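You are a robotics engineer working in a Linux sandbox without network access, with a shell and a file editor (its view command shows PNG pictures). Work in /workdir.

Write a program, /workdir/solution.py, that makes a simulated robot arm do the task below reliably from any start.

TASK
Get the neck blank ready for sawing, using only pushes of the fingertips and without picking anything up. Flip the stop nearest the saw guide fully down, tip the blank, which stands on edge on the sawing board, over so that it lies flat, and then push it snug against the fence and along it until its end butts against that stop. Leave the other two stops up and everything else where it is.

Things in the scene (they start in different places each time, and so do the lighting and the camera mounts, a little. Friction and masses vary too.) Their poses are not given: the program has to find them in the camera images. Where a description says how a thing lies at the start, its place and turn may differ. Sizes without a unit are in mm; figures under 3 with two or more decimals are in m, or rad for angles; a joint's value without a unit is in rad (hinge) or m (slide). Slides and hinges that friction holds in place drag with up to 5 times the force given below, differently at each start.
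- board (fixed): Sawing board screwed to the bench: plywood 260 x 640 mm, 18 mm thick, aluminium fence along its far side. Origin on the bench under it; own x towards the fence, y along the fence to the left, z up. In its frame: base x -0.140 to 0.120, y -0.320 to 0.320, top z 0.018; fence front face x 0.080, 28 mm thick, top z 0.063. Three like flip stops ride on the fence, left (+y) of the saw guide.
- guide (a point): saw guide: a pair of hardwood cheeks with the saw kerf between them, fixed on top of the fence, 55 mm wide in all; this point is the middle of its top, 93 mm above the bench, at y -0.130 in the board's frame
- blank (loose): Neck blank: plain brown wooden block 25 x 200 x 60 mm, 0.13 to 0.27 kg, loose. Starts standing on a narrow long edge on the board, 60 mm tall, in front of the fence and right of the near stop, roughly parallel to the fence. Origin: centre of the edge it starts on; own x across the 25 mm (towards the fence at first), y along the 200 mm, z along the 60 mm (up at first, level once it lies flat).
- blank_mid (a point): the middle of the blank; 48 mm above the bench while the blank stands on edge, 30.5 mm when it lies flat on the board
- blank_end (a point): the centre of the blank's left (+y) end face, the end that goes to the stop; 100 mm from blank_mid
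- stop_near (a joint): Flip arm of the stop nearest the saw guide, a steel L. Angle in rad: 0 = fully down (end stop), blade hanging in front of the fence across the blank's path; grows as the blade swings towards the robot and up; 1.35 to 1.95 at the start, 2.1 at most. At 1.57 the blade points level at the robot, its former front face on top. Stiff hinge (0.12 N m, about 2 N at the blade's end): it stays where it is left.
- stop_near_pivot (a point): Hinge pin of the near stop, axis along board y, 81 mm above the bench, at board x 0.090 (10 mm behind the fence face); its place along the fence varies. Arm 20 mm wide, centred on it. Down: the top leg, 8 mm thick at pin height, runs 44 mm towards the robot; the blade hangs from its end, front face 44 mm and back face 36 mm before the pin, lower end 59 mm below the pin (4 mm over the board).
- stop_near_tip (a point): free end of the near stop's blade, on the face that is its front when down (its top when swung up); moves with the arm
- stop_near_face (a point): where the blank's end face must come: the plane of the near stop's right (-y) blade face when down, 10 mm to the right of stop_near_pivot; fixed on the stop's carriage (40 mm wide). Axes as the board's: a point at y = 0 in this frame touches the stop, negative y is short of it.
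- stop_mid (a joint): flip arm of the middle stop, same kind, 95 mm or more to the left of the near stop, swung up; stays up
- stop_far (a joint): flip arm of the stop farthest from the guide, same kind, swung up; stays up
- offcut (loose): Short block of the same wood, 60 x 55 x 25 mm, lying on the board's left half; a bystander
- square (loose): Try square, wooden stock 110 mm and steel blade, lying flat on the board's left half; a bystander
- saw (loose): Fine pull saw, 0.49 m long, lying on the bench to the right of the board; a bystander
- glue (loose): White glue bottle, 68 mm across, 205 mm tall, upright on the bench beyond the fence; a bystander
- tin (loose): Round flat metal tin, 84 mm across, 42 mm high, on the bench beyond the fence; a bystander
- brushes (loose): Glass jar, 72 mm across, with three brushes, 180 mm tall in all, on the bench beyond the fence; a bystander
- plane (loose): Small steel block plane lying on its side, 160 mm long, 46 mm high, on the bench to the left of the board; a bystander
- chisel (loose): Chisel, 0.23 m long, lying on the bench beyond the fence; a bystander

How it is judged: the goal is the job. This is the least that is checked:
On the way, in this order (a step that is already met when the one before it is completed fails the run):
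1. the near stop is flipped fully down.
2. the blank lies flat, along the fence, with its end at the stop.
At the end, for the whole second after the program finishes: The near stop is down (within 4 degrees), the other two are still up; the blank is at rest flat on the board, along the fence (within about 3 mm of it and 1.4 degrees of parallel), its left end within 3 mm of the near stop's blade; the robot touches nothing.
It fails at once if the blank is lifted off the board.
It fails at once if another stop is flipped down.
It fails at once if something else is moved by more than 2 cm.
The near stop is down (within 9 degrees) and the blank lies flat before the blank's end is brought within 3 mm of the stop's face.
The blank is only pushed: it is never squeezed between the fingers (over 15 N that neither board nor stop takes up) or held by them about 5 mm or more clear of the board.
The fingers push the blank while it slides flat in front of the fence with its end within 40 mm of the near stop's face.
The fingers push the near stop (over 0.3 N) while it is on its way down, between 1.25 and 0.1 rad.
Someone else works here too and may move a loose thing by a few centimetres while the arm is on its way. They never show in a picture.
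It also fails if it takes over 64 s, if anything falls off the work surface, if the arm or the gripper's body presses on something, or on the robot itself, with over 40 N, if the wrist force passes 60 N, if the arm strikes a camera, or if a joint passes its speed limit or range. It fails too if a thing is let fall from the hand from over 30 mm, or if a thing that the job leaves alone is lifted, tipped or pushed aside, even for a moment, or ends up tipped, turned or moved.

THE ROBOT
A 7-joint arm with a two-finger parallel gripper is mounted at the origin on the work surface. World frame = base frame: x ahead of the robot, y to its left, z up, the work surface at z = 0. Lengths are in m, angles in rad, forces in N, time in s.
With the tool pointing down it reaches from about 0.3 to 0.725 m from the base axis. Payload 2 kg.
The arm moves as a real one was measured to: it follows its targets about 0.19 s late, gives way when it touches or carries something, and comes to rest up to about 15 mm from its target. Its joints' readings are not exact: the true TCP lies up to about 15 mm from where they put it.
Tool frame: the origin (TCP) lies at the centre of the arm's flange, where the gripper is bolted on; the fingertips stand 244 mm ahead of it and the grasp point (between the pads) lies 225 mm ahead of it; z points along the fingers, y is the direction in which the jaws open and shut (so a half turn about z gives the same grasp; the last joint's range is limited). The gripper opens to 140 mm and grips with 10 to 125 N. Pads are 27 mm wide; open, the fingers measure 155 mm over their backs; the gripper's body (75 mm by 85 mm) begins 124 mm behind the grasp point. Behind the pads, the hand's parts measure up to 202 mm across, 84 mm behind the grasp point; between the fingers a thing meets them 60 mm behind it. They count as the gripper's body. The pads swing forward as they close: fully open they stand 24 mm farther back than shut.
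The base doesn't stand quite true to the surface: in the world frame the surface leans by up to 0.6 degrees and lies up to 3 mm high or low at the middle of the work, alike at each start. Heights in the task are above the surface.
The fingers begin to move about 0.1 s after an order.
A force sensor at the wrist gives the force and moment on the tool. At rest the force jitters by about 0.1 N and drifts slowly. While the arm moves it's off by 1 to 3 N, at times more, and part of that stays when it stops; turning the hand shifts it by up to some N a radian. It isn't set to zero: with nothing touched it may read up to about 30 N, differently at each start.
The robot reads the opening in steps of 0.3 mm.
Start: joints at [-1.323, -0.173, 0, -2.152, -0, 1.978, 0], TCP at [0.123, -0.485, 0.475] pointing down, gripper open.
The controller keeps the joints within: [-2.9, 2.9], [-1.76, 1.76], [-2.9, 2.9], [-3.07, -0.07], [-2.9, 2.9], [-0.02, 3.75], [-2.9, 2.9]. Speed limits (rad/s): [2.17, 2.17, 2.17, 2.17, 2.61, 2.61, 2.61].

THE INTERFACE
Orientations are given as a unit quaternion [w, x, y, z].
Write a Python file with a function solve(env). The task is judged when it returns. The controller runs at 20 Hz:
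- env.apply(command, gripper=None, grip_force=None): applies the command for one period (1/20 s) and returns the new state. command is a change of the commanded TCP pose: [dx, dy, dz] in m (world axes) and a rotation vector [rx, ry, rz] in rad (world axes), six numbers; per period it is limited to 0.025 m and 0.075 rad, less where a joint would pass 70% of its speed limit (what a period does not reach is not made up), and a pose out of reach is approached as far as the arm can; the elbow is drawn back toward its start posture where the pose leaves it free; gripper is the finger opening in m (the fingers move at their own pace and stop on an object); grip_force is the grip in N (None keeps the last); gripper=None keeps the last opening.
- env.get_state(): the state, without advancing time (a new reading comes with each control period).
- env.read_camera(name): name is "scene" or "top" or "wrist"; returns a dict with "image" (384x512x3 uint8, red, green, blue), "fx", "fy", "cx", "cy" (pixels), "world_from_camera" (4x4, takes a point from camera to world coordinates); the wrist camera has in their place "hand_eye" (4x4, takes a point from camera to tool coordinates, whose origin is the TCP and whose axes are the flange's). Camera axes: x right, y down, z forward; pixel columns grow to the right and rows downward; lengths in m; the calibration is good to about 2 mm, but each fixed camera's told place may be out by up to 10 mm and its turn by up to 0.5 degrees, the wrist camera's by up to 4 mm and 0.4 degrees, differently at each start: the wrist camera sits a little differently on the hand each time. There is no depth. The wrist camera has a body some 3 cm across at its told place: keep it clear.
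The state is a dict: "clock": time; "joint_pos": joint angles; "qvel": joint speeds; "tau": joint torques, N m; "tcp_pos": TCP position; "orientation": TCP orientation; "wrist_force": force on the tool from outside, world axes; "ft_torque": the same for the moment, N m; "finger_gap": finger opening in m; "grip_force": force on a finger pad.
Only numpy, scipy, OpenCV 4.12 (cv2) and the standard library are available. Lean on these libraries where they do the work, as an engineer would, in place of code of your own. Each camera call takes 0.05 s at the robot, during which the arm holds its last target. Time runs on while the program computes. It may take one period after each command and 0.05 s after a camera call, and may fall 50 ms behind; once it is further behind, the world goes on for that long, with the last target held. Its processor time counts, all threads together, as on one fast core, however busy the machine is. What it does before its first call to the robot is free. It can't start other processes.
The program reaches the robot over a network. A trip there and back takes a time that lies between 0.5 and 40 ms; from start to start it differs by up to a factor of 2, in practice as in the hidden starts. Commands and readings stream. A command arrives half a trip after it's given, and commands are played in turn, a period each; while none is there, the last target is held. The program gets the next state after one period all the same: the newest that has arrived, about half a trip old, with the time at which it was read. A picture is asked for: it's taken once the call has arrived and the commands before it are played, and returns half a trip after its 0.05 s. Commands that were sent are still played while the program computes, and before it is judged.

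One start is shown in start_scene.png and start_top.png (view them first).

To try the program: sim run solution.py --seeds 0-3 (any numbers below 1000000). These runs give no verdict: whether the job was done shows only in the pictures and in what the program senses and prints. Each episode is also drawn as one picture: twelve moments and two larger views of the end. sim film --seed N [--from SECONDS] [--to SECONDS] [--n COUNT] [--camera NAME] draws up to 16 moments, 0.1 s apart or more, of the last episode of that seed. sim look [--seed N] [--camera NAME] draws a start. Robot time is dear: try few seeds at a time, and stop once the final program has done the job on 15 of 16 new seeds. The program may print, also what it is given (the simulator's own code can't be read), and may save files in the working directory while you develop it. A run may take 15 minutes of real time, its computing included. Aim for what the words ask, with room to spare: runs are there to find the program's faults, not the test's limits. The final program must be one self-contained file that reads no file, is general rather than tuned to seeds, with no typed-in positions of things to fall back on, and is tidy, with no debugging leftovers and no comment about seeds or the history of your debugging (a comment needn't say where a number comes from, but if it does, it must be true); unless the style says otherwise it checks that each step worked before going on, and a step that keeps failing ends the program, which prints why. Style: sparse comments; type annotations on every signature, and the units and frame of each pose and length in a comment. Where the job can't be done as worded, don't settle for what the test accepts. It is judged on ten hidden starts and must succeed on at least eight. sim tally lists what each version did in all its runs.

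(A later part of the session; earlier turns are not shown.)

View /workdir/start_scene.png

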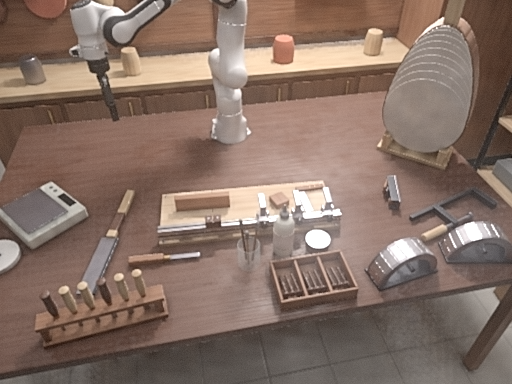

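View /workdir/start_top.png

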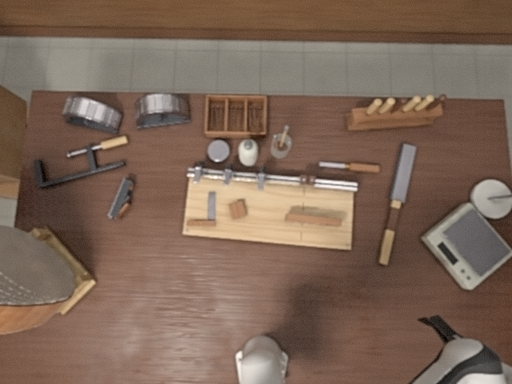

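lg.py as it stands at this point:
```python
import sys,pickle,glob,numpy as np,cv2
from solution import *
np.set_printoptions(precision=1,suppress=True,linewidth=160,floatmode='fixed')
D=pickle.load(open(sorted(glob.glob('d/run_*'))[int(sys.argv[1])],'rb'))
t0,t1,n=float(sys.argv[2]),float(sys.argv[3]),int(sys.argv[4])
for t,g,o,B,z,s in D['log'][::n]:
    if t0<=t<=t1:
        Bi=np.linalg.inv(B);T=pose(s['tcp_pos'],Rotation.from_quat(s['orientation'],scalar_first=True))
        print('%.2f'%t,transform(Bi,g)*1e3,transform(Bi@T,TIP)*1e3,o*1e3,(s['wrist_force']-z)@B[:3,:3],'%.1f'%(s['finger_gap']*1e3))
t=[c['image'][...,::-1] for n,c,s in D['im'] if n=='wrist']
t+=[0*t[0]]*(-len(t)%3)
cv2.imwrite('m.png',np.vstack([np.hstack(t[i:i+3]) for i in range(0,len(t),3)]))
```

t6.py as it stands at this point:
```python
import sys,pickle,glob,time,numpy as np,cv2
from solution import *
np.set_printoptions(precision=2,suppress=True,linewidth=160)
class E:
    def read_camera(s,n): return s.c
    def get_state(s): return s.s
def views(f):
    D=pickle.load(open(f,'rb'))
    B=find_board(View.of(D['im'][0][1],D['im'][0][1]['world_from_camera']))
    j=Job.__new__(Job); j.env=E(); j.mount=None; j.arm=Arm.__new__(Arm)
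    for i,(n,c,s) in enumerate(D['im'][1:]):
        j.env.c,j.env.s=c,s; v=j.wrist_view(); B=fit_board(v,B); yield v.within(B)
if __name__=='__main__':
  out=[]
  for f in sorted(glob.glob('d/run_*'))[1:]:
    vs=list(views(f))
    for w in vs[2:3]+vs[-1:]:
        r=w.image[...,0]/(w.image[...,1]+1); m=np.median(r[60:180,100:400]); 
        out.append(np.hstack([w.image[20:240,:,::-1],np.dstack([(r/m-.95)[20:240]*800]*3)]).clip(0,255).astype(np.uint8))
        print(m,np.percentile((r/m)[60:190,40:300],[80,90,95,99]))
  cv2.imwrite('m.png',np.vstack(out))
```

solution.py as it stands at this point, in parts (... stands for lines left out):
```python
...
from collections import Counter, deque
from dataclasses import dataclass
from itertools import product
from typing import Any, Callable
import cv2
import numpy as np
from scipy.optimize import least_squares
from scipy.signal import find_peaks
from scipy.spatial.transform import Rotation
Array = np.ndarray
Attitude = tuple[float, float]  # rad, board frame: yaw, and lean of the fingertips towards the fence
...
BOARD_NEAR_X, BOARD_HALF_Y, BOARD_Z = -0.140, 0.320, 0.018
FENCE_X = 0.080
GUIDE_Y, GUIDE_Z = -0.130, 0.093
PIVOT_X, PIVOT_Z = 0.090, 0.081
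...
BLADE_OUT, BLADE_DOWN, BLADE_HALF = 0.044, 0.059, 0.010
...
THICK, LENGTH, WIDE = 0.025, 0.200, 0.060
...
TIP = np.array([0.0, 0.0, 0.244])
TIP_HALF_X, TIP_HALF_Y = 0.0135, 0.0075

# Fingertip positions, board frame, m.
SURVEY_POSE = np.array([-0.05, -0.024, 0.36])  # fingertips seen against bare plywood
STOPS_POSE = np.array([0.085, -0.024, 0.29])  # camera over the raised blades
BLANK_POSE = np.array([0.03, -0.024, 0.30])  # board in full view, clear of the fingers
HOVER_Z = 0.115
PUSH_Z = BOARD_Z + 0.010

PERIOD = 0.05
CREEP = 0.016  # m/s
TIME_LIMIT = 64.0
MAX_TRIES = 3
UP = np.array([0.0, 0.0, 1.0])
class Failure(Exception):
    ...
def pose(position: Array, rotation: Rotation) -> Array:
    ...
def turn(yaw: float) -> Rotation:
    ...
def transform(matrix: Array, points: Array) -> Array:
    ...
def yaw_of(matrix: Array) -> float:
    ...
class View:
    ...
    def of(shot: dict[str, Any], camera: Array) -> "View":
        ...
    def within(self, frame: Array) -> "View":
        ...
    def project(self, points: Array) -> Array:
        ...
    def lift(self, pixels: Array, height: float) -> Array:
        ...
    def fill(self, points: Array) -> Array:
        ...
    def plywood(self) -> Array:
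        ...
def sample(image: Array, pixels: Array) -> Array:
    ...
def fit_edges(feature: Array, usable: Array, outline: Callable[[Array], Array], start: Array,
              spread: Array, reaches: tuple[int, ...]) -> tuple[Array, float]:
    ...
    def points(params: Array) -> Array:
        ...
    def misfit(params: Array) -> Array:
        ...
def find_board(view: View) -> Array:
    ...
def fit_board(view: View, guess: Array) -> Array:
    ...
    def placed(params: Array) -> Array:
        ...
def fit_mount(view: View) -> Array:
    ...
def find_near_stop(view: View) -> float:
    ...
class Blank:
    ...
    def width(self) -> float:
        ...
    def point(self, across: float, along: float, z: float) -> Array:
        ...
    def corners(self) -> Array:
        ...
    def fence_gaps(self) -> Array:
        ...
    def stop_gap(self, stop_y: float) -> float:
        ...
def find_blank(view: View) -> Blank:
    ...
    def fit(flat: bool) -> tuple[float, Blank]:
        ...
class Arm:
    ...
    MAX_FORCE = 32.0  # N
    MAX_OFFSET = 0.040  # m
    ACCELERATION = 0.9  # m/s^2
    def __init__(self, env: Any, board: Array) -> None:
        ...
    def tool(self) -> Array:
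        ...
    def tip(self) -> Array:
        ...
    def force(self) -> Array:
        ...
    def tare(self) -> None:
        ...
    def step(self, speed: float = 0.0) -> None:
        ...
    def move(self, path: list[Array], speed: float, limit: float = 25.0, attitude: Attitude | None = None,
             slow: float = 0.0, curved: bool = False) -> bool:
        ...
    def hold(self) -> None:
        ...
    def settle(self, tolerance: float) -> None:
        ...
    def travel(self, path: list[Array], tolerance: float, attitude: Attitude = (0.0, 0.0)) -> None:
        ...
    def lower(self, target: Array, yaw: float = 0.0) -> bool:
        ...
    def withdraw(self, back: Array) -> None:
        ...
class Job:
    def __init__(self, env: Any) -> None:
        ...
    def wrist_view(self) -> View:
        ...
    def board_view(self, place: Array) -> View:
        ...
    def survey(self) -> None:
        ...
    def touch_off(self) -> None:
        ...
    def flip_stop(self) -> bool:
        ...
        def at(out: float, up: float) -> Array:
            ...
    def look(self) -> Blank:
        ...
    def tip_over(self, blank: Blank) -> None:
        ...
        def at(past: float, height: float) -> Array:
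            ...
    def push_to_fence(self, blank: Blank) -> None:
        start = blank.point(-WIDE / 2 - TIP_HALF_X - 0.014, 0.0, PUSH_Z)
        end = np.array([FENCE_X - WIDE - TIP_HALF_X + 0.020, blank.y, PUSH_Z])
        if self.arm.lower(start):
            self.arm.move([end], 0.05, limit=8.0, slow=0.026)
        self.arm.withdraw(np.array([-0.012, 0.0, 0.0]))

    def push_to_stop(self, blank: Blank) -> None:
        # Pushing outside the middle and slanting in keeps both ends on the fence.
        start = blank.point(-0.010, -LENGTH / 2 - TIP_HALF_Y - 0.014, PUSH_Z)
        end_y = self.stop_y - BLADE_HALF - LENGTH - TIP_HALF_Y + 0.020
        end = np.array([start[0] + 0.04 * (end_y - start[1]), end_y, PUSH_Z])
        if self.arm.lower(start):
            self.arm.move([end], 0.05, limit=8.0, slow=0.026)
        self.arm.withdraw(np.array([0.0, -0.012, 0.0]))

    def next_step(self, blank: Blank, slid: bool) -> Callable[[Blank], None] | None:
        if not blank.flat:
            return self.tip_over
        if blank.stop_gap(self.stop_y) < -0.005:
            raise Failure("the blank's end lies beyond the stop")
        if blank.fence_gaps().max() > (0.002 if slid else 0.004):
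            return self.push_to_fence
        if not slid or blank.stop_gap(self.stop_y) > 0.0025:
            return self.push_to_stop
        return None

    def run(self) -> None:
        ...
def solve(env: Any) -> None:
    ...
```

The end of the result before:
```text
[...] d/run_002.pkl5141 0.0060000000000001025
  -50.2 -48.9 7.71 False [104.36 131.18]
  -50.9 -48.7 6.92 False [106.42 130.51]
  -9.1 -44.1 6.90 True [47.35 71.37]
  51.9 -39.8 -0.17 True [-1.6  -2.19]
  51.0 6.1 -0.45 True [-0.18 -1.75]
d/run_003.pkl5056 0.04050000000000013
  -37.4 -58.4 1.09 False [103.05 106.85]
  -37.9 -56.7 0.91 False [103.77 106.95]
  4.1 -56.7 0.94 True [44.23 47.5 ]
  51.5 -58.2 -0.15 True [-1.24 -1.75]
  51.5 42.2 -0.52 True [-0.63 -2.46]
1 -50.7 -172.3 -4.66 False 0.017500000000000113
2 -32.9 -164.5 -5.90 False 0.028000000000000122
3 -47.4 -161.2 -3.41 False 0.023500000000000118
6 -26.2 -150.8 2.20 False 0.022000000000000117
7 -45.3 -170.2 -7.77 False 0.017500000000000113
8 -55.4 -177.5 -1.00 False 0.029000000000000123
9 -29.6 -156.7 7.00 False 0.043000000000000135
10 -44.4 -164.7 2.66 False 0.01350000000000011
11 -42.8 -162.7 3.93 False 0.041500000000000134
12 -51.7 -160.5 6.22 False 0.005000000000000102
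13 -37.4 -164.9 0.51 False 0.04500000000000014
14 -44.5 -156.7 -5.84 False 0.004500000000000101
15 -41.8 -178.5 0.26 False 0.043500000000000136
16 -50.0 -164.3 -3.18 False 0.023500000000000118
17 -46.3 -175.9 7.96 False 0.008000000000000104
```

```bash
cd /workdir; python3 lg.py 2 38.4 43.2 3; echo; python3 lg.py 3 46.5 52.5 3; echo;  python3 lg.py 2 28.5 33.5 4
```

```text
38.49 [  41.3 -271.8   70.8] [  43.7 -272.7   85.6] [30.4 -0.7 18.1] [-0.5 -0.2 -0.0] 0.0
38.64 [  41.3 -271.8   60.3] [  43.2 -272.6   74.0] [30.9 -1.0 17.9] [ 0.2 -0.8  1.0] 0.0
38.79 [  41.3 -271.8   49.8] [  42.7 -272.4   63.7] [31.3 -1.2 17.5] [-0.6 -0.2  0.8] 0.0
38.94 [  41.3 -271.8   39.3] [  42.2 -272.2   53.9] [31.6 -1.4 17.3] [-0.1  0.3  0.7] 0.0
39.09 [  41.3 -271.8   28.8] [  41.9 -272.0   43.9] [31.7 -1.5 17.2] [-0.5 -0.1  0.8] 0.0
39.24 [  41.3 -271.8   28.0] [  41.5 -271.8   34.0] [31.9 -1.5 17.3] [-1.0  0.2 -0.7] 0.0
39.39 [  41.3 -271.8   28.0] [  40.9 -271.5   28.2] [31.8 -1.5 17.4] [ 0.0  0.3 -0.1] 0.0
39.54 [  41.5 -267.1   28.0] [  41.1 -271.4   27.7] [31.7 -1.3 17.3] [ 0.1 -0.2  0.9] 0.0
39.69 [  41.8 -259.6   28.0] [  42.0 -269.3   27.6] [31.7 -1.2 17.2] [-0.5 -0.5  0.5] 0.0
39.84 [  42.1 -252.1   28.0] [  43.9 -263.3   27.1] [32.0 -1.2 17.0] [-0.5  0.1  0.0] 0.0
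39.99 [  42.4 -244.6   28.0] [  44.9 -258.3   26.2] [32.7 -1.5 16.7] [-0.7 -2.4  1.2] -0.0
40.14 [  42.7 -237.1   28.0] [  44.9 -256.8   26.2] [33.4 -3.0 16.1] [-0.1 -4.0  1.8] -0.0
40.29 [  43.0 -229.6   28.0] [  45.0 -249.5   26.1] [33.9 -5.8 15.6] [ 0.1 -3.6  1.6] -0.0
40.44 [  43.3 -222.1   28.0] [  45.0 -237.5   26.0] [34.3 -8.1 15.0] [-1.1 -3.2  2.3] -0.0
40.59 [  43.6 -216.3   28.0] [  45.0 -224.8   25.8] [34.8 -8.9 14.4] [-0.3 -1.5  1.5] -0.0
40.74 [  43.7 -213.9   28.0] [  45.0 -214.6   25.7] [35.5 -8.4 13.7] [-0.3 -0.6  0.5] -0.0
40.89 [  43.8 -211.5   28.0] [  45.0 -212.6   25.7] [36.1 -7.0 12.9] [ 0.3 -3.5 -0.6] -0.0
41.04 [  43.9 -209.1   28.0] [  44.7 -212.6   26.0] [36.6 -6.5 12.1] [-0.4 -3.7 -0.9] -0.0
41.19 [  43.9 -206.7   28.0] [  44.5 -212.5   26.6] [36.9 -6.8 11.5] [-0.1 -5.1 -1.0] -0.0
41.34 [  44.0 -204.3   28.0] [  44.1 -212.4   27.4] [37.0 -7.9 11.1] [ 0.3 -5.8 -0.9] -0.0
41.49 [  44.1 -201.9   28.0] [  43.7 -212.3   28.0] [36.8 -9.8 10.9] [-0.0 -6.6 -1.1] -0.0
41.64 [  44.2 -199.5   28.0] [  43.8 -212.0   28.5] [ 36.5 -12.5  11.0] [-0.1 -8.5 -1.4] -0.0
41.79 [  43.8 -220.3   28.5] [  43.7 -213.0   28.8] [37.5 -5.3 11.1] [ 0.0 -1.4 -0.7] -0.0
41.94 [  43.8 -224.0   28.5] [  43.2 -215.1   28.9] [37.4 -5.4 11.2] [ 0.3 -0.5  0.6] -0.0
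42.09 [  43.8 -224.0   28.5] [  42.2 -218.3   29.0] [37.2 -4.3 11.3] [ 0.2 -0.4  0.7] -0.0
42.24 [  43.8 -224.0   30.8] [  41.7 -220.0   29.0] [36.7 -2.6 11.5] [ 0.1 -0.3  0.2] -0.0
42.39 [  43.8 -224.0   51.0] [  42.0 -221.0   29.7] [36.3 -1.8 11.6] [-0.4 -0.1  0.0] -0.0
42.54 [  43.8 -224.0   87.3] [  45.7 -222.8   39.7] [36.3 -1.6 11.6] [-0.5 -0.9 -0.1] -0.0
42.69 [  43.8 -224.0  113.0] [  47.8 -223.9   68.4] [36.5 -1.6 11.4] [ 0.1 -0.4 -1.3] -0.0
42.84 [  43.5 -219.1  119.6] [  49.9 -224.8  104.3] [37.6 -1.8 11.1] [ 1.6 -1.3  1.5] -0.0
42.99 [  42.1 -199.3  137.9] [  48.5 -223.7  123.4] [38.4 -2.0 11.5] [-0.5 -0.4  1.7] -0.0
43.14 [  39.7 -165.0  169.6] [  46.0 -212.2  133.7] [38.6 -2.1 11.9] [ 0.3 -1.0 -0.9] 0.0

46.59 [  41.1 -289.1   67.3] [  39.5 -287.8   81.2] [31.4 -5.3 26.1] [-0.1  0.6  0.9] 0.0
46.74 [  41.1 -289.1   56.8] [  39.8 -288.1   70.6] [31.1 -5.0 25.8] [0.5 0.2 0.1] 0.0
46.89 [  41.1 -289.1   46.3] [  40.2 -288.4   60.6] [30.8 -4.7 25.5] [-1.0 -0.2 -0.3] -0.0
47.04 [  41.1 -289.1   35.8] [  40.5 -288.6   50.6] [30.7 -4.5 25.3] [-0.5 -0.3  0.1] 0.0
47.19 [  41.1 -289.1   28.0] [  40.8 -288.8   40.4] [30.6 -4.4 25.3] [ 1.0  0.3 -0.6] -0.0
47.34 [  41.1 -289.1   28.0] [  40.6 -288.7   31.3] [30.5 -4.3 25.3] [-0.0 -0.5 -0.0] -0.0
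47.49 [  41.1 -289.1   28.0] [  40.4 -288.5   28.0] [30.3 -4.1 25.4] [-0.3  0.4  0.2] -0.0
47.64 [  41.4 -281.9   28.0] [  40.8 -288.2   28.0] [30.1 -3.9 25.4] [0.1 0.2 0.0] -0.0
47.79 [  41.7 -274.4   28.0] [  42.6 -284.7   27.9] [30.2 -3.6 25.4] [ 0.6 -0.0  0.2] 0.0
47.94 [  42.0 -266.9   28.0] [  44.8 -278.5   26.6] [30.8 -3.7 25.3] [-0.9 -2.0  2.1] -0.0
48.09 [  42.3 -259.4   28.0] [  45.2 -277.2   26.3] [31.6 -4.7 24.8] [-0.8 -3.0  1.1] -0.0
48.24 [  42.6 -251.9   28.0] [  45.2 -271.3   26.3] [32.2 -7.1 24.3] [ 0.0 -2.3  1.7] -0.0
48.39 [  42.9 -244.4   28.0] [  45.2 -260.5   26.1] [32.8 -9.4 23.8] [-0.0 -1.3  1.9] -0.0
48.54 [  43.2 -236.9   28.0] [  45.2 -248.3   26.0] [ 33.4 -10.6  23.3] [-0.4 -0.3 -0.3] -0.0
48.69 [  43.5 -229.4   28.0] [  45.2 -237.1   25.9] [ 34.1 -10.4  22.7] [ 0.0 -0.8  0.7] -0.0
48.84 [  43.8 -221.9   28.0] [  45.1 -227.7   25.8] [34.8 -9.4 22.1] [ 0.4 -0.3 -0.1] -0.0
48.99 [  44.1 -214.4   28.0] [  44.7 -220.6   26.0] [35.5 -8.0 21.4] [ 0.1 -0.9 -0.4] -0.0
49.14 [  44.4 -206.9   28.0] [  44.4 -214.7   26.6] [35.9 -6.8 20.9] [ 1.2 -0.3 -0.3] -0.0
49.29 [  44.7 -199.4   28.0] [  44.3 -208.6   27.3] [36.0 -6.1 20.6] [-0.1 -0.4  0.6] -0.0
49.44 [  45.0 -191.9   28.0] [  44.5 -201.8   27.8] [36.1 -5.7 20.5] [ 0.2 -0.1  0.2] -0.0
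49.59 [  45.3 -184.5   28.0] [  44.8 -194.3   27.9] [36.1 -5.4 20.4] [-0.2 -0.2  0.7] -0.0
49.74 [  45.5 -180.4   28.0] [  45.1 -186.8   27.9] [36.1 -5.1 20.4] [0.2 0.0 0.6] -0.0
49.89 [  45.6 -178.0   28.0] [  45.3 -181.3   28.0] [36.2 -4.8 20.4] [ 0.3 -0.3 -0.1] -0.0
50.04 [  45.6 -175.6   28.0] [  45.1 -179.1   28.2] [36.1 -4.7 20.4] [ 0.1 -0.2 -0.1] -0.0
50.19 [  45.7 -173.2   28.0] [  45.1 -177.9   28.3] [35.9 -4.8 20.5] [ 0.7 -1.6 -0.6] -0.0
50.34 [  45.8 -170.8   28.0] [  45.2 -177.8   28.3] [35.7 -5.5 20.6] [ 0.4 -2.5 -0.1] -0.0
50.49 [  45.9 -168.4   28.0] [  45.5 -177.6   28.3] [35.3 -7.0 20.7] [ 0.5 -3.6 -0.2] -0.0
50.64 [  46.0 -166.0   28.0] [  45.5 -177.4   28.3] [34.9 -9.3 20.8] [ 0.1 -4.9 -0.4] -0.0
50.79 [  46.1 -163.6   28.0] [  45.6 -177.2   28.4] [ 34.3 -12.3  20.9] [-0.5 -6.9 -0.3] -0.0
50.94 [  45.6 -179.2   28.4] [  45.6 -176.9   28.5] [35.4 -6.2 21.0] [-0.7 -8.8 -0.6] -0.0
51.09 [  45.6 -188.2   28.4] [  44.9 -179.3   28.5] [35.3 -6.3 21.1] [ 1.5 -0.1  0.4] -0.0
51.24 [  45.6 -189.0   28.4] [  43.7 -183.2   28.5] [35.0 -6.5 21.1] [-0.1  0.5  0.2] -0.0
51.39 [  45.6 -189.0   28.4] [  42.7 -186.1   28.5] [34.2 -5.7 21.1] [0.6 0.1 0.2] -0.0
51.54 [  45.6 -189.0   35.2] [  42.6 -186.5   28.6] [33.3 -4.8 21.2] [ 0.0  0.3 -0.0] -0.0
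51.69 [  45.6 -189.0   62.2] [  45.7 -187.5   31.4] [33.0 -4.4 21.2] [ 0.2  0.7 -0.5] -0.0
51.84 [  45.6 -189.0   98.4] [  49.6 -189.1   47.6] [33.1 -4.4 21.2] [ 1.1 -0.0 -0.6] -0.0
51.99 [  45.6 -189.0  115.0] [  51.8 -190.5   81.8] [33.6 -4.5 21.0] [ 0.5  0.4 -0.0] -0.0
52.14 [  44.8 -180.0  125.1] [  52.9 -191.3  112.8] [35.2 -5.2 21.0] [1.2 0.7 0.8] -0.0
52.29 [  42.6 -157.6  150.2] [  50.1 -188.1  126.5] [35.8 -5.5 21.5] [ 0.1 -1.7  0.6] 0.0
52.44 [  39.4 -123.9  188.0] [  47.3 -171.0  140.6] [35.9 -5.7 21.7] [ 1.0 -2.4 -3.0] 0.0

28.68 [ -65.7 -161.6   63.8] [ -68.2 -162.4   79.5] [35.7  2.9 17.5] [-0.3  0.3 -0.8] 0.0
28.88 [ -65.7 -161.6   49.8] [ -67.3 -162.8   64.9] [35.0  2.7 17.6] [ 0.5  0.4 -0.2] 0.0
29.07 [ -65.7 -161.6   35.8] [ -66.6 -163.1   50.9] [34.5  2.3 17.6] [ 0.2 -0.6 -1.3] 0.0
29.27 [ -65.7 -161.6   28.0] [ -66.3 -163.1   37.1] [34.2  1.8 17.6] [-1.6  0.0 -0.2] 0.0
29.48 [ -65.7 -161.6   28.0] [ -67.1 -162.6   27.9] [33.7  1.2 17.7] [ 0.2  0.2 -0.0] 0.0
29.68 [ -61.0 -161.2   28.0] [ -66.9 -162.1   27.0] [33.1  0.9 17.3] [-0.4 -0.2  0.1] 0.0
29.88 [ -51.0 -160.5   28.0] [ -64.3 -160.9   28.0] [32.5  0.9 17.0] [-0.8 -0.1  0.0] 0.0
30.07 [ -41.1 -159.7   28.0] [ -54.2 -160.6   30.0] [31.4  1.1 17.3] [-0.2 -0.8  0.4] 0.0
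30.27 [ -31.1 -159.0   28.0] [ -45.4 -160.9   29.2] [30.5  1.0 18.0] [-3.2 -0.6  3.0] -0.0
30.48 [ -21.1 -158.2   28.0] [ -35.6 -161.1   28.7] [29.0  0.6 18.4] [-3.9 -0.0  2.3] -0.0
30.68 [ -11.1 -157.5   28.0] [ -23.9 -160.7   28.6] [27.7 -0.1 18.6] [-3.1  0.1  2.8] -0.0
30.88 [  -1.2 -156.7   28.0] [ -12.9 -160.0   28.6] [27.0 -1.0 18.9] [-3.7 -1.0  3.5] -0.0
31.07 [   3.7 -156.4   28.0] [  -2.9 -159.0   28.5] [26.6 -1.9 19.1] [-4.3  0.3  3.3] -0.0
31.27 [   6.9 -156.1   28.0] [  -1.6 -158.1   28.3] [25.3 -2.7 19.3] [-6.7 -0.9  5.2] -0.0
31.48 [  10.1 -155.9   28.0] [   1.3 -156.4   28.3] [22.7 -3.1 19.4] [-6.7  0.2  5.2] 0.0
31.68 [  13.3 -155.6   28.0] [   5.9 -154.0   28.3] [20.4 -2.6 19.6] [-6.6  1.6  4.8] 0.0
31.88 [   6.0 -152.8   28.2] [   8.3 -152.9   28.3] [18.8 -1.3 19.7] [-8.5 -0.4  6.2] 0.0
32.08 [  -3.7 -152.8   28.2] [   7.8 -152.8   28.0] [18.8 -1.3 19.7] [-2.8 -0.9  2.3] 0.0
32.27 [  -3.7 -152.8   28.2] [   7.7 -152.8   27.5] [21.4 -1.6 19.5] [-1.1 -0.4  0.6] 0.0
32.48 [  -3.7 -152.8   28.2] [   7.5 -152.7   26.2] [26.6 -2.1 19.0] [-0.5 -0.2  0.0] 0.0
32.67 [  -3.7 -152.8   28.2] [   5.1 -152.2   23.6] [31.7 -2.4 17.6] [-0.3 -0.0  0.2] 0.0
32.88 [  -3.7 -152.8   28.2] [   1.5 -151.5   22.3] [35.3 -2.4 15.0] [-0.1 -0.2 -0.1] 0.0
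33.08 [  -3.7 -152.8   28.2] [  -0.9 -151.1   24.8] [37.3 -1.9 12.5] [-0.5 -0.4  0.1] 0.0
33.27 [  -3.7 -152.8   50.7] [  -1.4 -151.7   29.0] [38.2 -1.4 11.7] [-1.3 -0.0 -0.6] 0.0
33.48 [  -3.7 -152.8   98.2] [   0.5 -152.7   47.0] [38.5 -1.4 11.7] [ 0.2  0.4 -0.6] 0.0
```

```bash
cd /workdir; python3 - <<'E'
exec(open('ed.py').read())
rep("PUSH_Z = BOARD_Z + 0.010","PUSH_Z = BOARD_Z + 0.012")
rep("TIP_HALF_X + 0.020, blank.y","TIP_HALF_X + 0.022, blank.y")
rep("limit=8.0, slow=0.026)\n        self.arm.withdraw(np.array([-0.012, 0.0, 0.0]))","limit=10.0, slow=0.028)\n        self.arm.withdraw(np.array([-0.012, 0.0, 0.003]))")
rep("blank.point(-0.010, -LENGTH","blank.point(-0.014, -LENGTH")
rep("start[0] + 0.04 *","start[0] + 0.09 *")
rep("limit=8.0, slow=0.026)","limit=9.0, slow=0.028)")
rep("        if blank.fence_gaps().max() > (0.002 if slid else 0.004):","        if blank.fence_gaps().max() > (0.001 if slid else 0.003) or abs(blank.yaw) > np.radians(0.8):")
save()
E
cat solution.py dbg_tail.py > dbg.py; sim run dbg.py --seeds 20-23
```

```text
seed 20: ran (44.79 s, 0.2 s of it while the program computed)
  peaks (forces smoothed over 0.04 s; joint_speed as a share of its limit): {'wrist_N': 14.46, 'joint_speed': 0.48}
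  printed:
    3.0 mount [-1.2  1.5  0. ]
    3.0 board [527.8 -24.4   6. ] [-1.77, -0.82, -0.15]
    4.5 board [527.9 -22.8   2. ] [-1.66, -0.72, -0.31]
    4.5 stop 3.5
    7.8   contact [  84.2 -130.5   90.7] [-0.5 -0.   0.5]
    15.2   contact [37.6  2.7 30.5] [-11.8  -0.7   4. ]
    18.6 blank -33.9 -194.4 yaw -7.27 flat 0 gaps [114.2  88.8] 88.7
    24.8 blank 8.7 -190.3 yaw -7.00 flat 1 gaps [53.7 29.3] 84.5
    30.7   contact [   9.8 -190.2   29.2] [-9.5 -2.3  2.6]
    33.6 blank 52.1 -193.4 yaw -0.39 flat 1 gaps [-1.4 -2.8] 87.0
    40.8   contact [  44.9 -215.5   30.3] [-2.6 -8.2  0.1]
    43.4 blank 52.3 -106.6 yaw 0.02 flat 1 gaps [-2.3 -2.3] 0.1
    Done: the blank lies flat against the fence and the near stop.
seed 21: ran (47.79 s, 0.16 s of it while the program computed)
  peaks (forces smoothed over 0.04 s; joint_speed as a share of its limit): {'wrist_N': 17.0, 'joint_speed': 0.46}
  printed:
    3.6 mount [0.7 1.8 0. ]
    3.6 board [497.3 119.6   4.4] [-0.96, -0.88, -6.69]
    5.4 board [497.4 119.6   0.7] [-0.92, -1.02, -6.74]
    5.4 stop 44.0
    8.9   contact [  86.8 -129.8   92. ] [-1.3 -0.1  0.7]
    16.3   contact [35.1 41.7 28.4] [-12.8   1.9  -0.2]
    19.4 blank -49.0 -178.7 yaw -2.63 flat 0 gaps [121.1 111.9] 112.8
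    26.5 blank -6.5 -180.6 yaw -2.69 flat 1 gaps [61.2 51.9] 114.7
    33.2   contact [   8.7 -181.1   28.8] [-9.4  0.5  3.2]
    36.2 blank 52.0 -181.6 yaw -0.17 flat 1 gaps [-1.7 -2.3] 115.6
    44.0   contact [  48.1 -174.2   30.1] [-2.8 -8.1  0.2]
    46.4 blank 52.2 -66.0 yaw 0.07 flat 1 gaps [-2.4 -2.1] -0.0
    Done: the blank lies flat against the fence and the near stop.
seed 22: ran (45.36 s, 0.17 s of it while the program computed)
  peaks (forces smoothed over 0.04 s; joint_speed as a share of its limit): {'wrist_N': 13.38, 'joint_speed': 0.45}
  printed:
    3.0 mount [-1.3  2.   0. ]
    3.0 board [518.4 -21.9   2.7] [-1.52, -0.44, 1.96]
    4.5 board [518.4 -20.9  -0.4] [-1.47, -0.45, 1.88]
    4.5 stop 45.0
    7.4   contact [  84.8 -130.6   93.9] [-1.9  0.1  3.7]
    14.8   contact [37.1 44.3 30. ] [-10.4  -1.9   2.5]
    18.3 blank -43.1 -190.6 yaw 7.16 flat 0 gaps [ 98.2 123.1] 126.4
    25.2 blank -2.0 -176.2 yaw 7.09 flat 1 gaps [39.9 64.6] 112.0
    31.1   contact [   8.9 -175.3   30.5] [-9.7 -0.8  6.8]
    34.0 blank 52.2 -174.2 yaw -0.34 flat 1 gaps [-1.7 -2.8] 109.2
    41.5   contact [  47.3 -174.1   30.4] [-2.7 -8.  -0.3]
    44.0 blank 52.6 -65.2 yaw 0.15 flat 1 gaps [-2.9 -2.3] 0.2
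    Done: the blank lies flat against the fence and the near stop.
seed 23: ran (44.53 s, 0.14 s of it while the program computed)
  peaks (forces smoothed over 0.04 s; joint_speed as a share of its limit): {'wrist_N': 11.23, 'joint_speed': 0.46}
  printed:
    2.9 mount [-2.7  1.7  0. ]
    2.9 board [544.8 -82.1   7.9] [-1.49, -0.83, -6.48]
    4.4 board [545.  -80.5   4.4] [-1.51, -0.95, -6.67]
    4.4 stop 38.0
    7.7   contact [  84.5 -130.    89.6] [-0.8 -0.2  3.8]
    15.0   contact [36.8 37.9 31.1] [-6. -0. -1.]
    18.4 blank -42.1 -161.0 yaw 4.12 flat 0 gaps [102.4 116.8] 89.3
    25.2 blank 1.1 -157.9 yaw 4.19 flat 1 gaps [41.7 56.3] 86.2
    30.9   contact [  10.3 -159.    29.5] [-9.4 -0.6  3.4]
    33.6 blank 52.3 -158.5 yaw 0.16 flat 1 gaps [-2.5 -2. ] 86.5
    40.7   contact [  47.4 -180.    30.4] [-2.5 -8.3  0.1]
    43.2 blank 51.8 -43.8 yaw -0.89 flat 1 gaps [-0.2 -3.3] -28.2
    Stopped: the blank's end lies beyond the stop.
seed 20 drawn, picture: /workdir/pics/film_10_20.png
seed 21 drawn, picture: /workdir/pics/film_10_21.png
seed 22 drawn, picture: /workdir/pics/film_10_22.png
seed 23 drawn, picture: /workdir/pics/film_10_23.png
4 run
```

View /workdir/pics/film_10_23.png

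```bash
cd /workdir; ls d; python3 lg.py 6 10 17.5 4;echo; python3 lg.py 6 20.5 24 3; echo; python3 lg.py 5 11 17.8 4; python3 - <<'E'
from t6 import *
out=[]
for f in sorted(glob.glob('d/run_*'))[4:]:
    w=list(views(f))[-1]; r,g,b=np.moveaxis(w.image,-1,0); k=np.median(((r-g)/(abs(r-b)+1))[60:180,100:400]); red=r-g-k*(r-b)
    out.append(cv2.resize(np.hstack([w.image[130:230,80:340,::-1],np.dstack([red[130:230,80:340]*6+60]*3)]).clip(0,255).astype(np.uint8),None,fx=3,fy=3))
cv2.imwrite('m.png',np.vstack(out))
E
```

View /workdir/m.png

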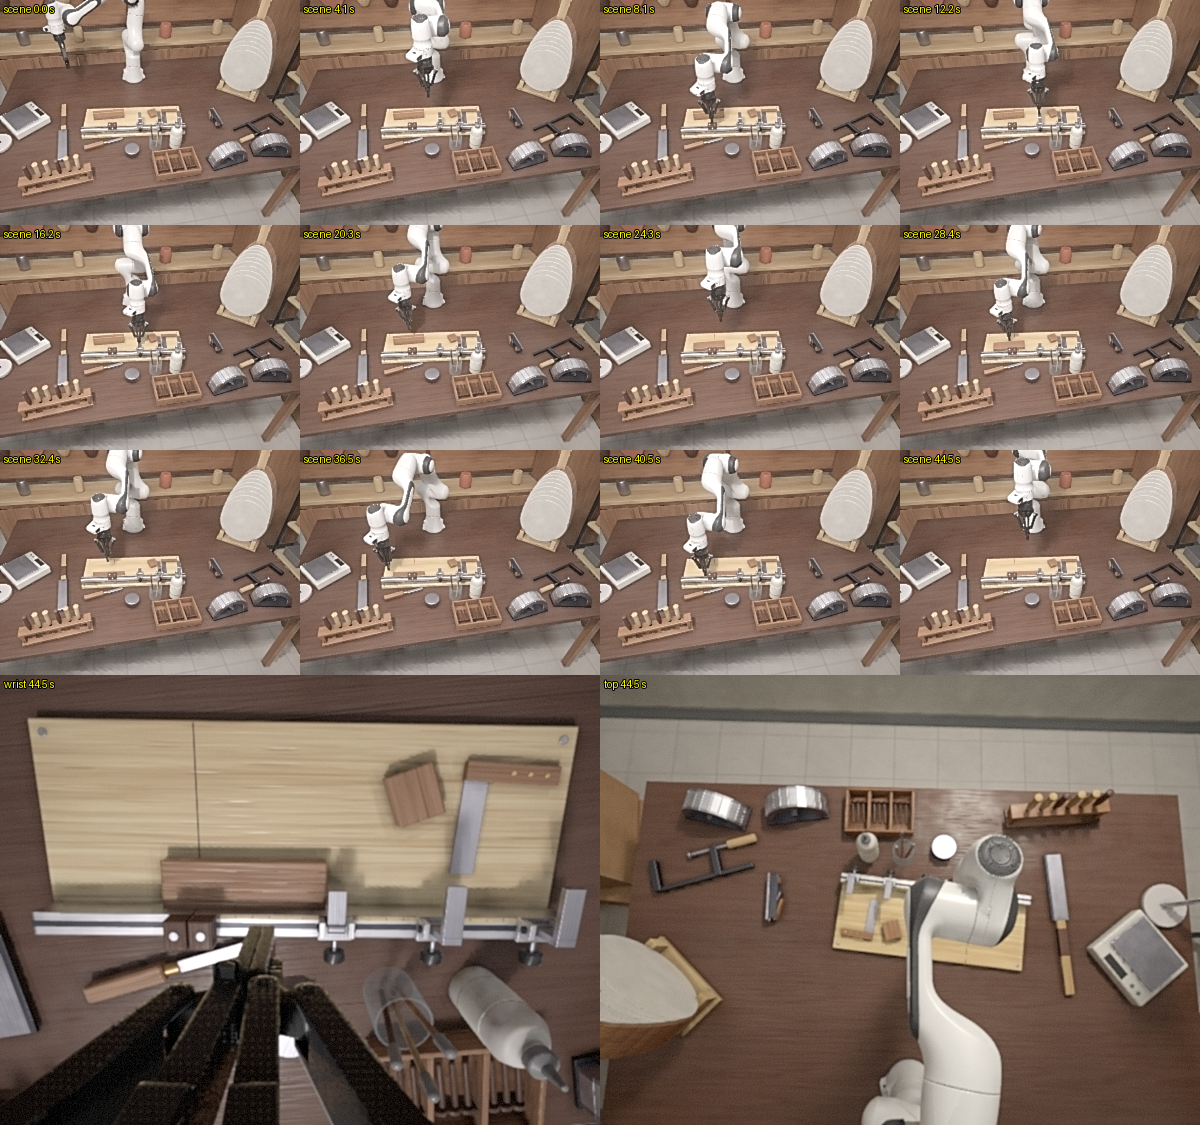

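```text
ex_4679.pkl
p0.pkl
run_000.pkl4848
run_001.pkl5702
run_002.pkl5141
run_003.pkl5056
run_004.pkl5456
run_005.pkl5289
run_006.pkl5200
run_007.pkl4975
10.00 [ 65.5  45.0 151.2] [ 68.6  45.5 159.7] [ 1.4 -1.1 -2.5] [ 0.5 -1.0  0.3] 0.0
10.20 [ 62.0  45.0 144.9] [ 65.8  45.1 153.3] [ 1.4 -0.9 -1.7] [ 0.6  0.2 -0.3] 0.0
10.40 [ 57.9  45.0 139.0] [ 62.2  45.0 145.8] [ 1.1 -0.9 -1.4] [ 0.2 -0.2 -0.8] 0.0
10.60 [ 53.6  45.0 133.2] [ 59.6  45.0 140.0] [ 1.2 -0.9 -1.4] [-2.0 -0.6  6.0] -0.0
10.80 [ 49.2  45.0 127.5] [ 59.4  45.1 140.1] [ 2.4 -0.9 -0.3] [-0.1 -0.2  6.1] -0.0
11.00 [ 43.9  45.0 122.8] [ 58.2  45.2 139.3] [ 5.5 -0.7  2.2] [-0.1 -0.3  7.4] -0.0
11.20 [ 38.3  45.0 118.2] [ 50.5  45.3 132.3] [ 8.2 -0.5  8.0] [-0.2  1.1  6.9] -0.0
11.40 [ 33.4  45.0 113.0] [ 40.4  45.3 119.4] [ 8.5 -0.4 11.8] [ 0.0 -0.1  5.5] -0.0
11.60 [ 29.2  45.0 107.2] [ 34.6  45.4 110.8] [ 7.2 -0.3 12.3] [-1.0  0.6  6.5] -0.0
11.80 [ 25.7  45.0 100.9] [ 31.5  45.4 106.0] [ 6.0 -0.2 12.4] [ 0.2 -0.3  6.4] -0.0
12.00 [23.1 45.0 94.2] [ 28.7  45.5 100.7] [ 5.3  0.0 12.6] [-0.5  0.1  5.6] -0.0
12.20 [21.3 45.0 87.3] [26.6 45.6 95.7] [ 4.7  0.2 13.3] [0.6 0.8 5.2] -0.0
12.40 [20.5 45.0 80.1] [24.2 45.4 88.9] [ 6.0  0.5 13.9] [-0.5  0.1  5.7] -0.0
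12.60 [20.7 45.0 72.9] [21.1 45.0 79.5] [ 4.7  0.5 14.7] [-0.7  0.1  4.9] -0.0
12.80 [21.7 45.0 65.8] [19.8 44.7 70.0] [ 2.5  0.4 14.3] [-1.2 -0.1  4.7] -0.0
13.00 [23.7 45.0 58.9] [19.5 44.5 61.7] [ 0.0  0.2 12.8] [-2.1 -0.0  4.5] -0.0
13.20 [26.4 45.0 52.3] [19.5 44.5 54.6] [-2.8 -0.1 10.6] [-2.4 -0.1  3.7] -0.0
13.40 [28.8 45.0 47.5] [21.4 44.5 49.3] [-4.7 -0.4  8.7] [-2.7  0.0  4.0] -0.0
13.60 [30.4 45.0 43.9] [23.6 44.5 45.2] [-7.0 -0.7  7.3] [-3.0 -0.7  2.9] -0.0
13.80 [32.0 45.0 40.2] [25.7 44.5 41.9] [-9.2 -1.0  6.1] [-3.7  0.3  3.1] -0.0
14.00 [34.8 45.0 37.7] [28.2 44.5 39.2] [-12.5  -1.4  -2.3] [-5.7 -0.8  1.6] -0.0
14.20 [38.4 45.0 36.0] [29.8 44.4 37.3] [-14.3  -1.7  -2.7] [-6.8 -1.1  1.4] -0.0
14.40 [42.0 45.0 34.3] [32.3 44.4 34.5] [-16.7  -2.1  -3.1] [-7.4 -1.6  0.3] -0.0
14.60 [45.7 45.0 32.6] [36.0 44.4 30.8] [-19.4  -2.4  -4.2] [-6.7 -1.1 -0.5] -0.0
14.80 [49.3 45.0 31.0] [37.1 44.3 30.0] [-22.2  -2.8  -5.9] [-11.6  -1.6   3.4] -0.0
15.00 [25.9 44.3 30.0] [36.3 44.2 29.5] [-0.0 -0.0 -0.0] [-2.9  0.1  3.1] -0.0
15.20 [21.1 44.3 30.0] [30.6 44.5 25.1] [ 0.7  0.0 -0.8] [ 0.5 -0.3 -1.1] -0.0
15.40 [21.1 44.3 30.0] [23.4 44.5 24.8] [ 2.3  0.2 -3.5] [-0.8 -0.6  0.1] -0.0
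15.60 [21.1 44.3 30.0] [23.3 44.3 29.1] [ 3.3  0.3 -5.3] [-0.8 -0.3  0.4] -0.0
15.80 [21.1 44.3 32.3] [23.0 44.1 31.4] [ 4.3  0.2 -5.2] [-0.0 -0.5  0.0] -0.0
16.00 [21.1 44.3 63.8] [23.7 44.2 34.5] [ 4.7  0.2 -4.8] [-0.4 -0.5 -1.5] -0.0
16.20 [ 21.1  44.3 108.0] [24.1 44.0 58.1] [ 5.0  0.2 -4.8] [-2.0 -1.8 -2.5] -0.0
16.40 [ 21.4  42.0 121.3] [ 25.6  43.7 104.3] [ 5.9  0.1 -5.6] [-0.3  0.4  0.9] -0.0
16.60 [ 23.3  27.9 159.3] [ 21.1  41.0 128.1] [ 6.5  0.0 -5.1] [-1.3  0.9  0.1] -0.0
16.80 [ 26.1   5.9 219.0] [ 16.6  29.2 159.0] [ 6.4 -0.0 -4.8] [ 0.1  1.1 -0.7] -0.0
17.00 [ 28.9 -15.2 276.1] [ 19.0   8.3 220.3] [ 6.1  0.0 -4.7] [-1.2 -2.5 -1.0] -0.0
17.20 [ 30.0 -24.0 300.0] [ 18.7 -12.7 283.4] [ 5.0  0.0 -3.4] [ 0.2 -1.5  2.6] -0.0
17.40 [ 30.0 -24.0 300.0] [ 25.0 -22.0 308.1] [1.0 0.2 2.5] [-0.6 -0.5  0.3] -0.0

20.56 [ -84.7 -195.8  105.8] [ -85.9 -196.9  114.5] [-2.6  4.5  2.5] [0.3 0.4 0.2] -0.0
20.71 [ -84.7 -195.8   95.3] [ -84.0 -198.1  110.4] [-2.7  4.1  2.4] [0.4 0.3 0.0] -0.0
20.86 [ -84.7 -195.8   84.8] [ -83.0 -199.0  100.9] [-2.4  3.5  2.6] [-0.3 -0.1 -0.3] -0.0
21.01 [ -84.7 -195.8   74.3] [ -83.3 -199.1   88.9] [-2.0  2.7  2.7] [-0.1  0.1 -0.3] 0.0
21.16 [ -84.7 -195.8   63.8] [ -84.1 -198.9   77.5] [-1.7  2.0  2.5] [ 1.0  0.7 -0.2] -0.0
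21.31 [ -84.7 -195.8   61.0] [ -84.7 -198.6   67.2] [-1.5  1.1  2.1] [ 0.1  0.4 -0.6] -0.0
21.46 [ -84.7 -195.8   61.0] [ -85.6 -197.8   60.9] [-1.6  0.2  1.8] [ 0.1 -0.4 -0.8] -0.0
21.61 [ -83.0 -195.6   61.3] [ -85.4 -197.2   60.2] [-1.9 -0.4  1.4] [0.1 0.3 0.5] -0.0
21.76 [ -77.9 -195.0   62.2] [ -84.7 -196.3   60.2] [-2.1 -0.8  1.2] [ 0.4 -0.2  0.5] -0.0
21.91 [ -72.8 -194.3   63.0] [ -82.8 -194.4   60.8] [-2.5 -0.8  0.8] [ 0.1 -0.2  0.4] -0.0
22.06 [ -68.0 -193.7   65.2] [ -77.8 -193.2   63.1] [-3.4 -0.5  0.6] [-0.4  0.5  0.7] -0.0
22.21 [ -63.3 -193.1   67.4] [ -71.0 -193.4   65.8] [-4.1 -0.1  0.9] [-0.3  0.4  0.6] -0.0
22.36 [ -58.5 -192.6   69.6] [ -64.4 -194.0   67.5] [-4.2 -0.0  1.4] [-0.9  0.3  1.1] -0.0
22.51 [ -53.8 -192.0   71.7] [ -58.6 -194.3   68.7] [-3.8 -0.3  1.7] [-0.2  0.4  1.1] -0.0
22.66 [ -48.9 -191.3   73.0] [ -52.6 -194.2   70.0] [-3.0 -0.8  1.6] [0.8 0.3 0.2] -0.0
22.81 [ -43.6 -190.7   73.0] [ -47.2 -193.7   71.3] [-1.8 -1.4  1.3] [-0.2  0.1  1.1] -0.0
22.96 [ -38.4 -190.0   73.0] [ -42.8 -192.6   72.1] [-0.6 -2.0  0.9] [-0.1 -0.0  0.7] -0.0
23.11 [ -33.2 -189.4   73.0] [ -38.9 -191.4   72.4] [ 0.3 -2.5  0.6] [0.6 0.4 0.4] -0.0
23.26 [ -33.1 -189.4   73.0] [ -35.0 -190.4   72.6] [ 0.8 -2.8  0.5] [-0.2  0.1  0.7] -0.0
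23.41 [ -33.1 -189.4   73.0] [ -33.1 -189.9   72.4] [ 1.0 -3.0  0.3] [0.2 0.2 0.3] -0.0
23.56 [ -33.1 -189.5   86.5] [ -33.2 -189.7   72.3] [ 1.0 -3.1  0.1] [-0.5  0.3  0.4] -0.0
23.71 [ -33.1 -189.8  111.6] [ -33.0 -190.0   76.8] [ 1.0 -3.1 -0.0] [ 0.0 -0.2 -1.1] -0.0
23.86 [ -31.5 -185.5  119.9] [ -30.7 -191.2   94.3] [ 1.2 -3.3 -1.1] [0.3 0.8 0.5] -0.0

11.18 [ 45.4   3.5 123.8] [ 60.4   3.7 143.1] [ 6.5 -1.9  3.4] [-0.2  0.6 10.9] -0.0
11.38 [ 39.7   3.5 119.5] [ 53.9   3.8 138.6] [ 9.4 -1.8 11.0] [-0.8 -0.6 11.6] -0.0
11.58 [ 34.5   3.5 114.4] [ 40.1   3.8 124.3] [ 9.3 -1.7 17.3] [-1.1  0.1  8.8] -0.0
11.78 [ 30.1   3.5 108.8] [ 30.9   3.8 110.2] [ 5.8 -1.5 18.4] [-2.8  1.5  8.3] -0.0
11.98 [ 26.4   3.5 102.6] [ 28.0   3.9 105.2] [ 4.2 -1.4 16.3] [-2.2  0.8  7.6] -0.0
12.18 [23.6  3.5 96.0] [ 26.5   3.9 102.0] [ 1.3 -1.2 15.5] [-2.4  0.5  7.1] -0.0
12.38 [21.7  3.5 89.0] [24.3  3.9 96.2] [-0.9 -1.0 15.3] [-2.7  0.6  7.6] -0.0
12.58 [20.7  3.5 81.9] [22.3  3.9 87.9] [-2.9 -0.9 14.7] [-3.4  0.7  6.4] -0.0
12.78 [20.6  3.5 74.7] [21.5  3.9 79.5] [-4.7 -0.7 13.2] [-3.1  1.4  5.3] -0.0
12.98 [21.4  3.5 67.6] [21.8  3.9 72.5] [-6.0 -0.5 11.1] [-2.8  0.5  5.8] -0.0
13.18 [23.1  3.5 60.6] [22.5  3.9 66.4] [-6.9 -0.3  9.2] [-3.2  1.3  5.0] -0.0
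13.38 [25.6  3.5 53.9] [23.8  3.9 60.8] [-7.6 -0.1  7.6] [-3.1  1.4  5.2] -0.0
13.58 [28.4  3.5 48.5] [24.5  3.6 54.8] [-7.5  0.0  7.7] [-3.1  0.8  5.1] -0.0
13.78 [30.0  3.5 44.8] [25.1  3.2 48.4] [-8.3 -0.0  7.8] [-2.7 -0.0  4.7] -0.0
13.98 [31.6  3.5 41.1] [26.5  3.0 43.7] [-9.9 -0.2  7.4] [-3.3  0.2  4.2] -0.0
14.18 [33.9  3.5 38.1] [28.1  2.9 39.7] [-13.3  -0.4  -1.6] [-3.7  0.0  3.2] -0.0
14.38 [37.5  3.5 36.4] [29.9  2.9 38.0] [-14.8  -0.7  -2.1] [-5.8  0.6  1.9] -0.0
14.58 [41.1  3.5 34.7] [32.0  2.9 35.6] [-16.8  -1.0  -2.2] [-6.6 -0.4  1.0] -0.0
14.78 [44.8  3.5 33.1] [35.4  2.9 32.2] [-19.3  -1.2  -3.0] [-6.9 -0.2  0.3] -0.0
14.98 [48.4  3.5 31.4] [37.4  2.8 30.4] [-21.9  -1.5  -4.5] [-10.0  -0.5   1.9] -0.0
15.18 [52.0  3.5 29.7] [37.6  2.7 30.5] [-25.7  -1.8  -5.4] [-12.9  -1.0   4.6] 0.0
15.38 [26.3  2.7 30.5] [36.8  2.6 29.9] [-0.0 -0.0 -0.0] [-3.5  0.1  4.7] -0.0
15.58 [21.6  2.7 30.5] [31.4  2.1 25.4] [ 0.8 -0.1 -0.8] [-0.1 -0.6 -0.6] 0.0
15.78 [21.6  2.7 30.5] [23.8  1.9 25.1] [ 2.5 -0.5 -3.6] [ 0.5 -0.2 -0.4] 0.0
15.98 [21.6  2.7 30.5] [23.7  1.8 29.7] [ 3.4 -0.9 -5.4] [ 0.9 -0.1  0.3] 0.0
16.18 [21.6  2.7 32.7] [23.4  2.0 32.0] [ 4.4 -1.3 -5.2] [ 0.6  0.6 -0.4] 0.0
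16.38 [21.6  2.7 64.2] [24.1  2.4 35.0] [ 4.7 -1.4 -4.8] [ 0.2 -0.2 -0.9] 0.0
16.58 [ 21.6   2.7 108.2] [24.7  2.2 58.6] [ 5.0 -1.5 -4.8] [ 0.4 -1.9 -2.2] 0.0
16.78 [ 21.9   1.7 121.7] [ 26.0   1.6 104.7] [ 6.0 -1.7 -5.5] [0.2 0.9 1.4] -0.0
16.98 [ 23.7  -4.0 161.7] [ 21.2   0.8 128.5] [ 6.6 -1.9 -5.0] [ 0.8 -0.9 -0.6] 0.0
17.18 [ 26.6 -13.1 224.7] [ 16.6  -3.6 161.3] [ 6.4 -1.9 -4.7] [-0.7 -0.2 -1.5] 0.0
17.38 [ 29.2 -21.4 281.8] [ 18.6 -10.8 226.3] [ 6.1 -1.9 -4.6] [ 1.7 -0.5  0.3] 0.0
17.58 [ 30.0 -24.0 300.0] [ 18.9 -17.4 289.8] [ 4.5 -1.5 -2.7] [ 1.5 -1.4  2.8] -0.0
17.78 [ 30.0 -24.0 300.0] [ 26.0 -20.5 308.3] [0.5 0.2 3.6] [0.1 0.0 1.9] 0.0
```

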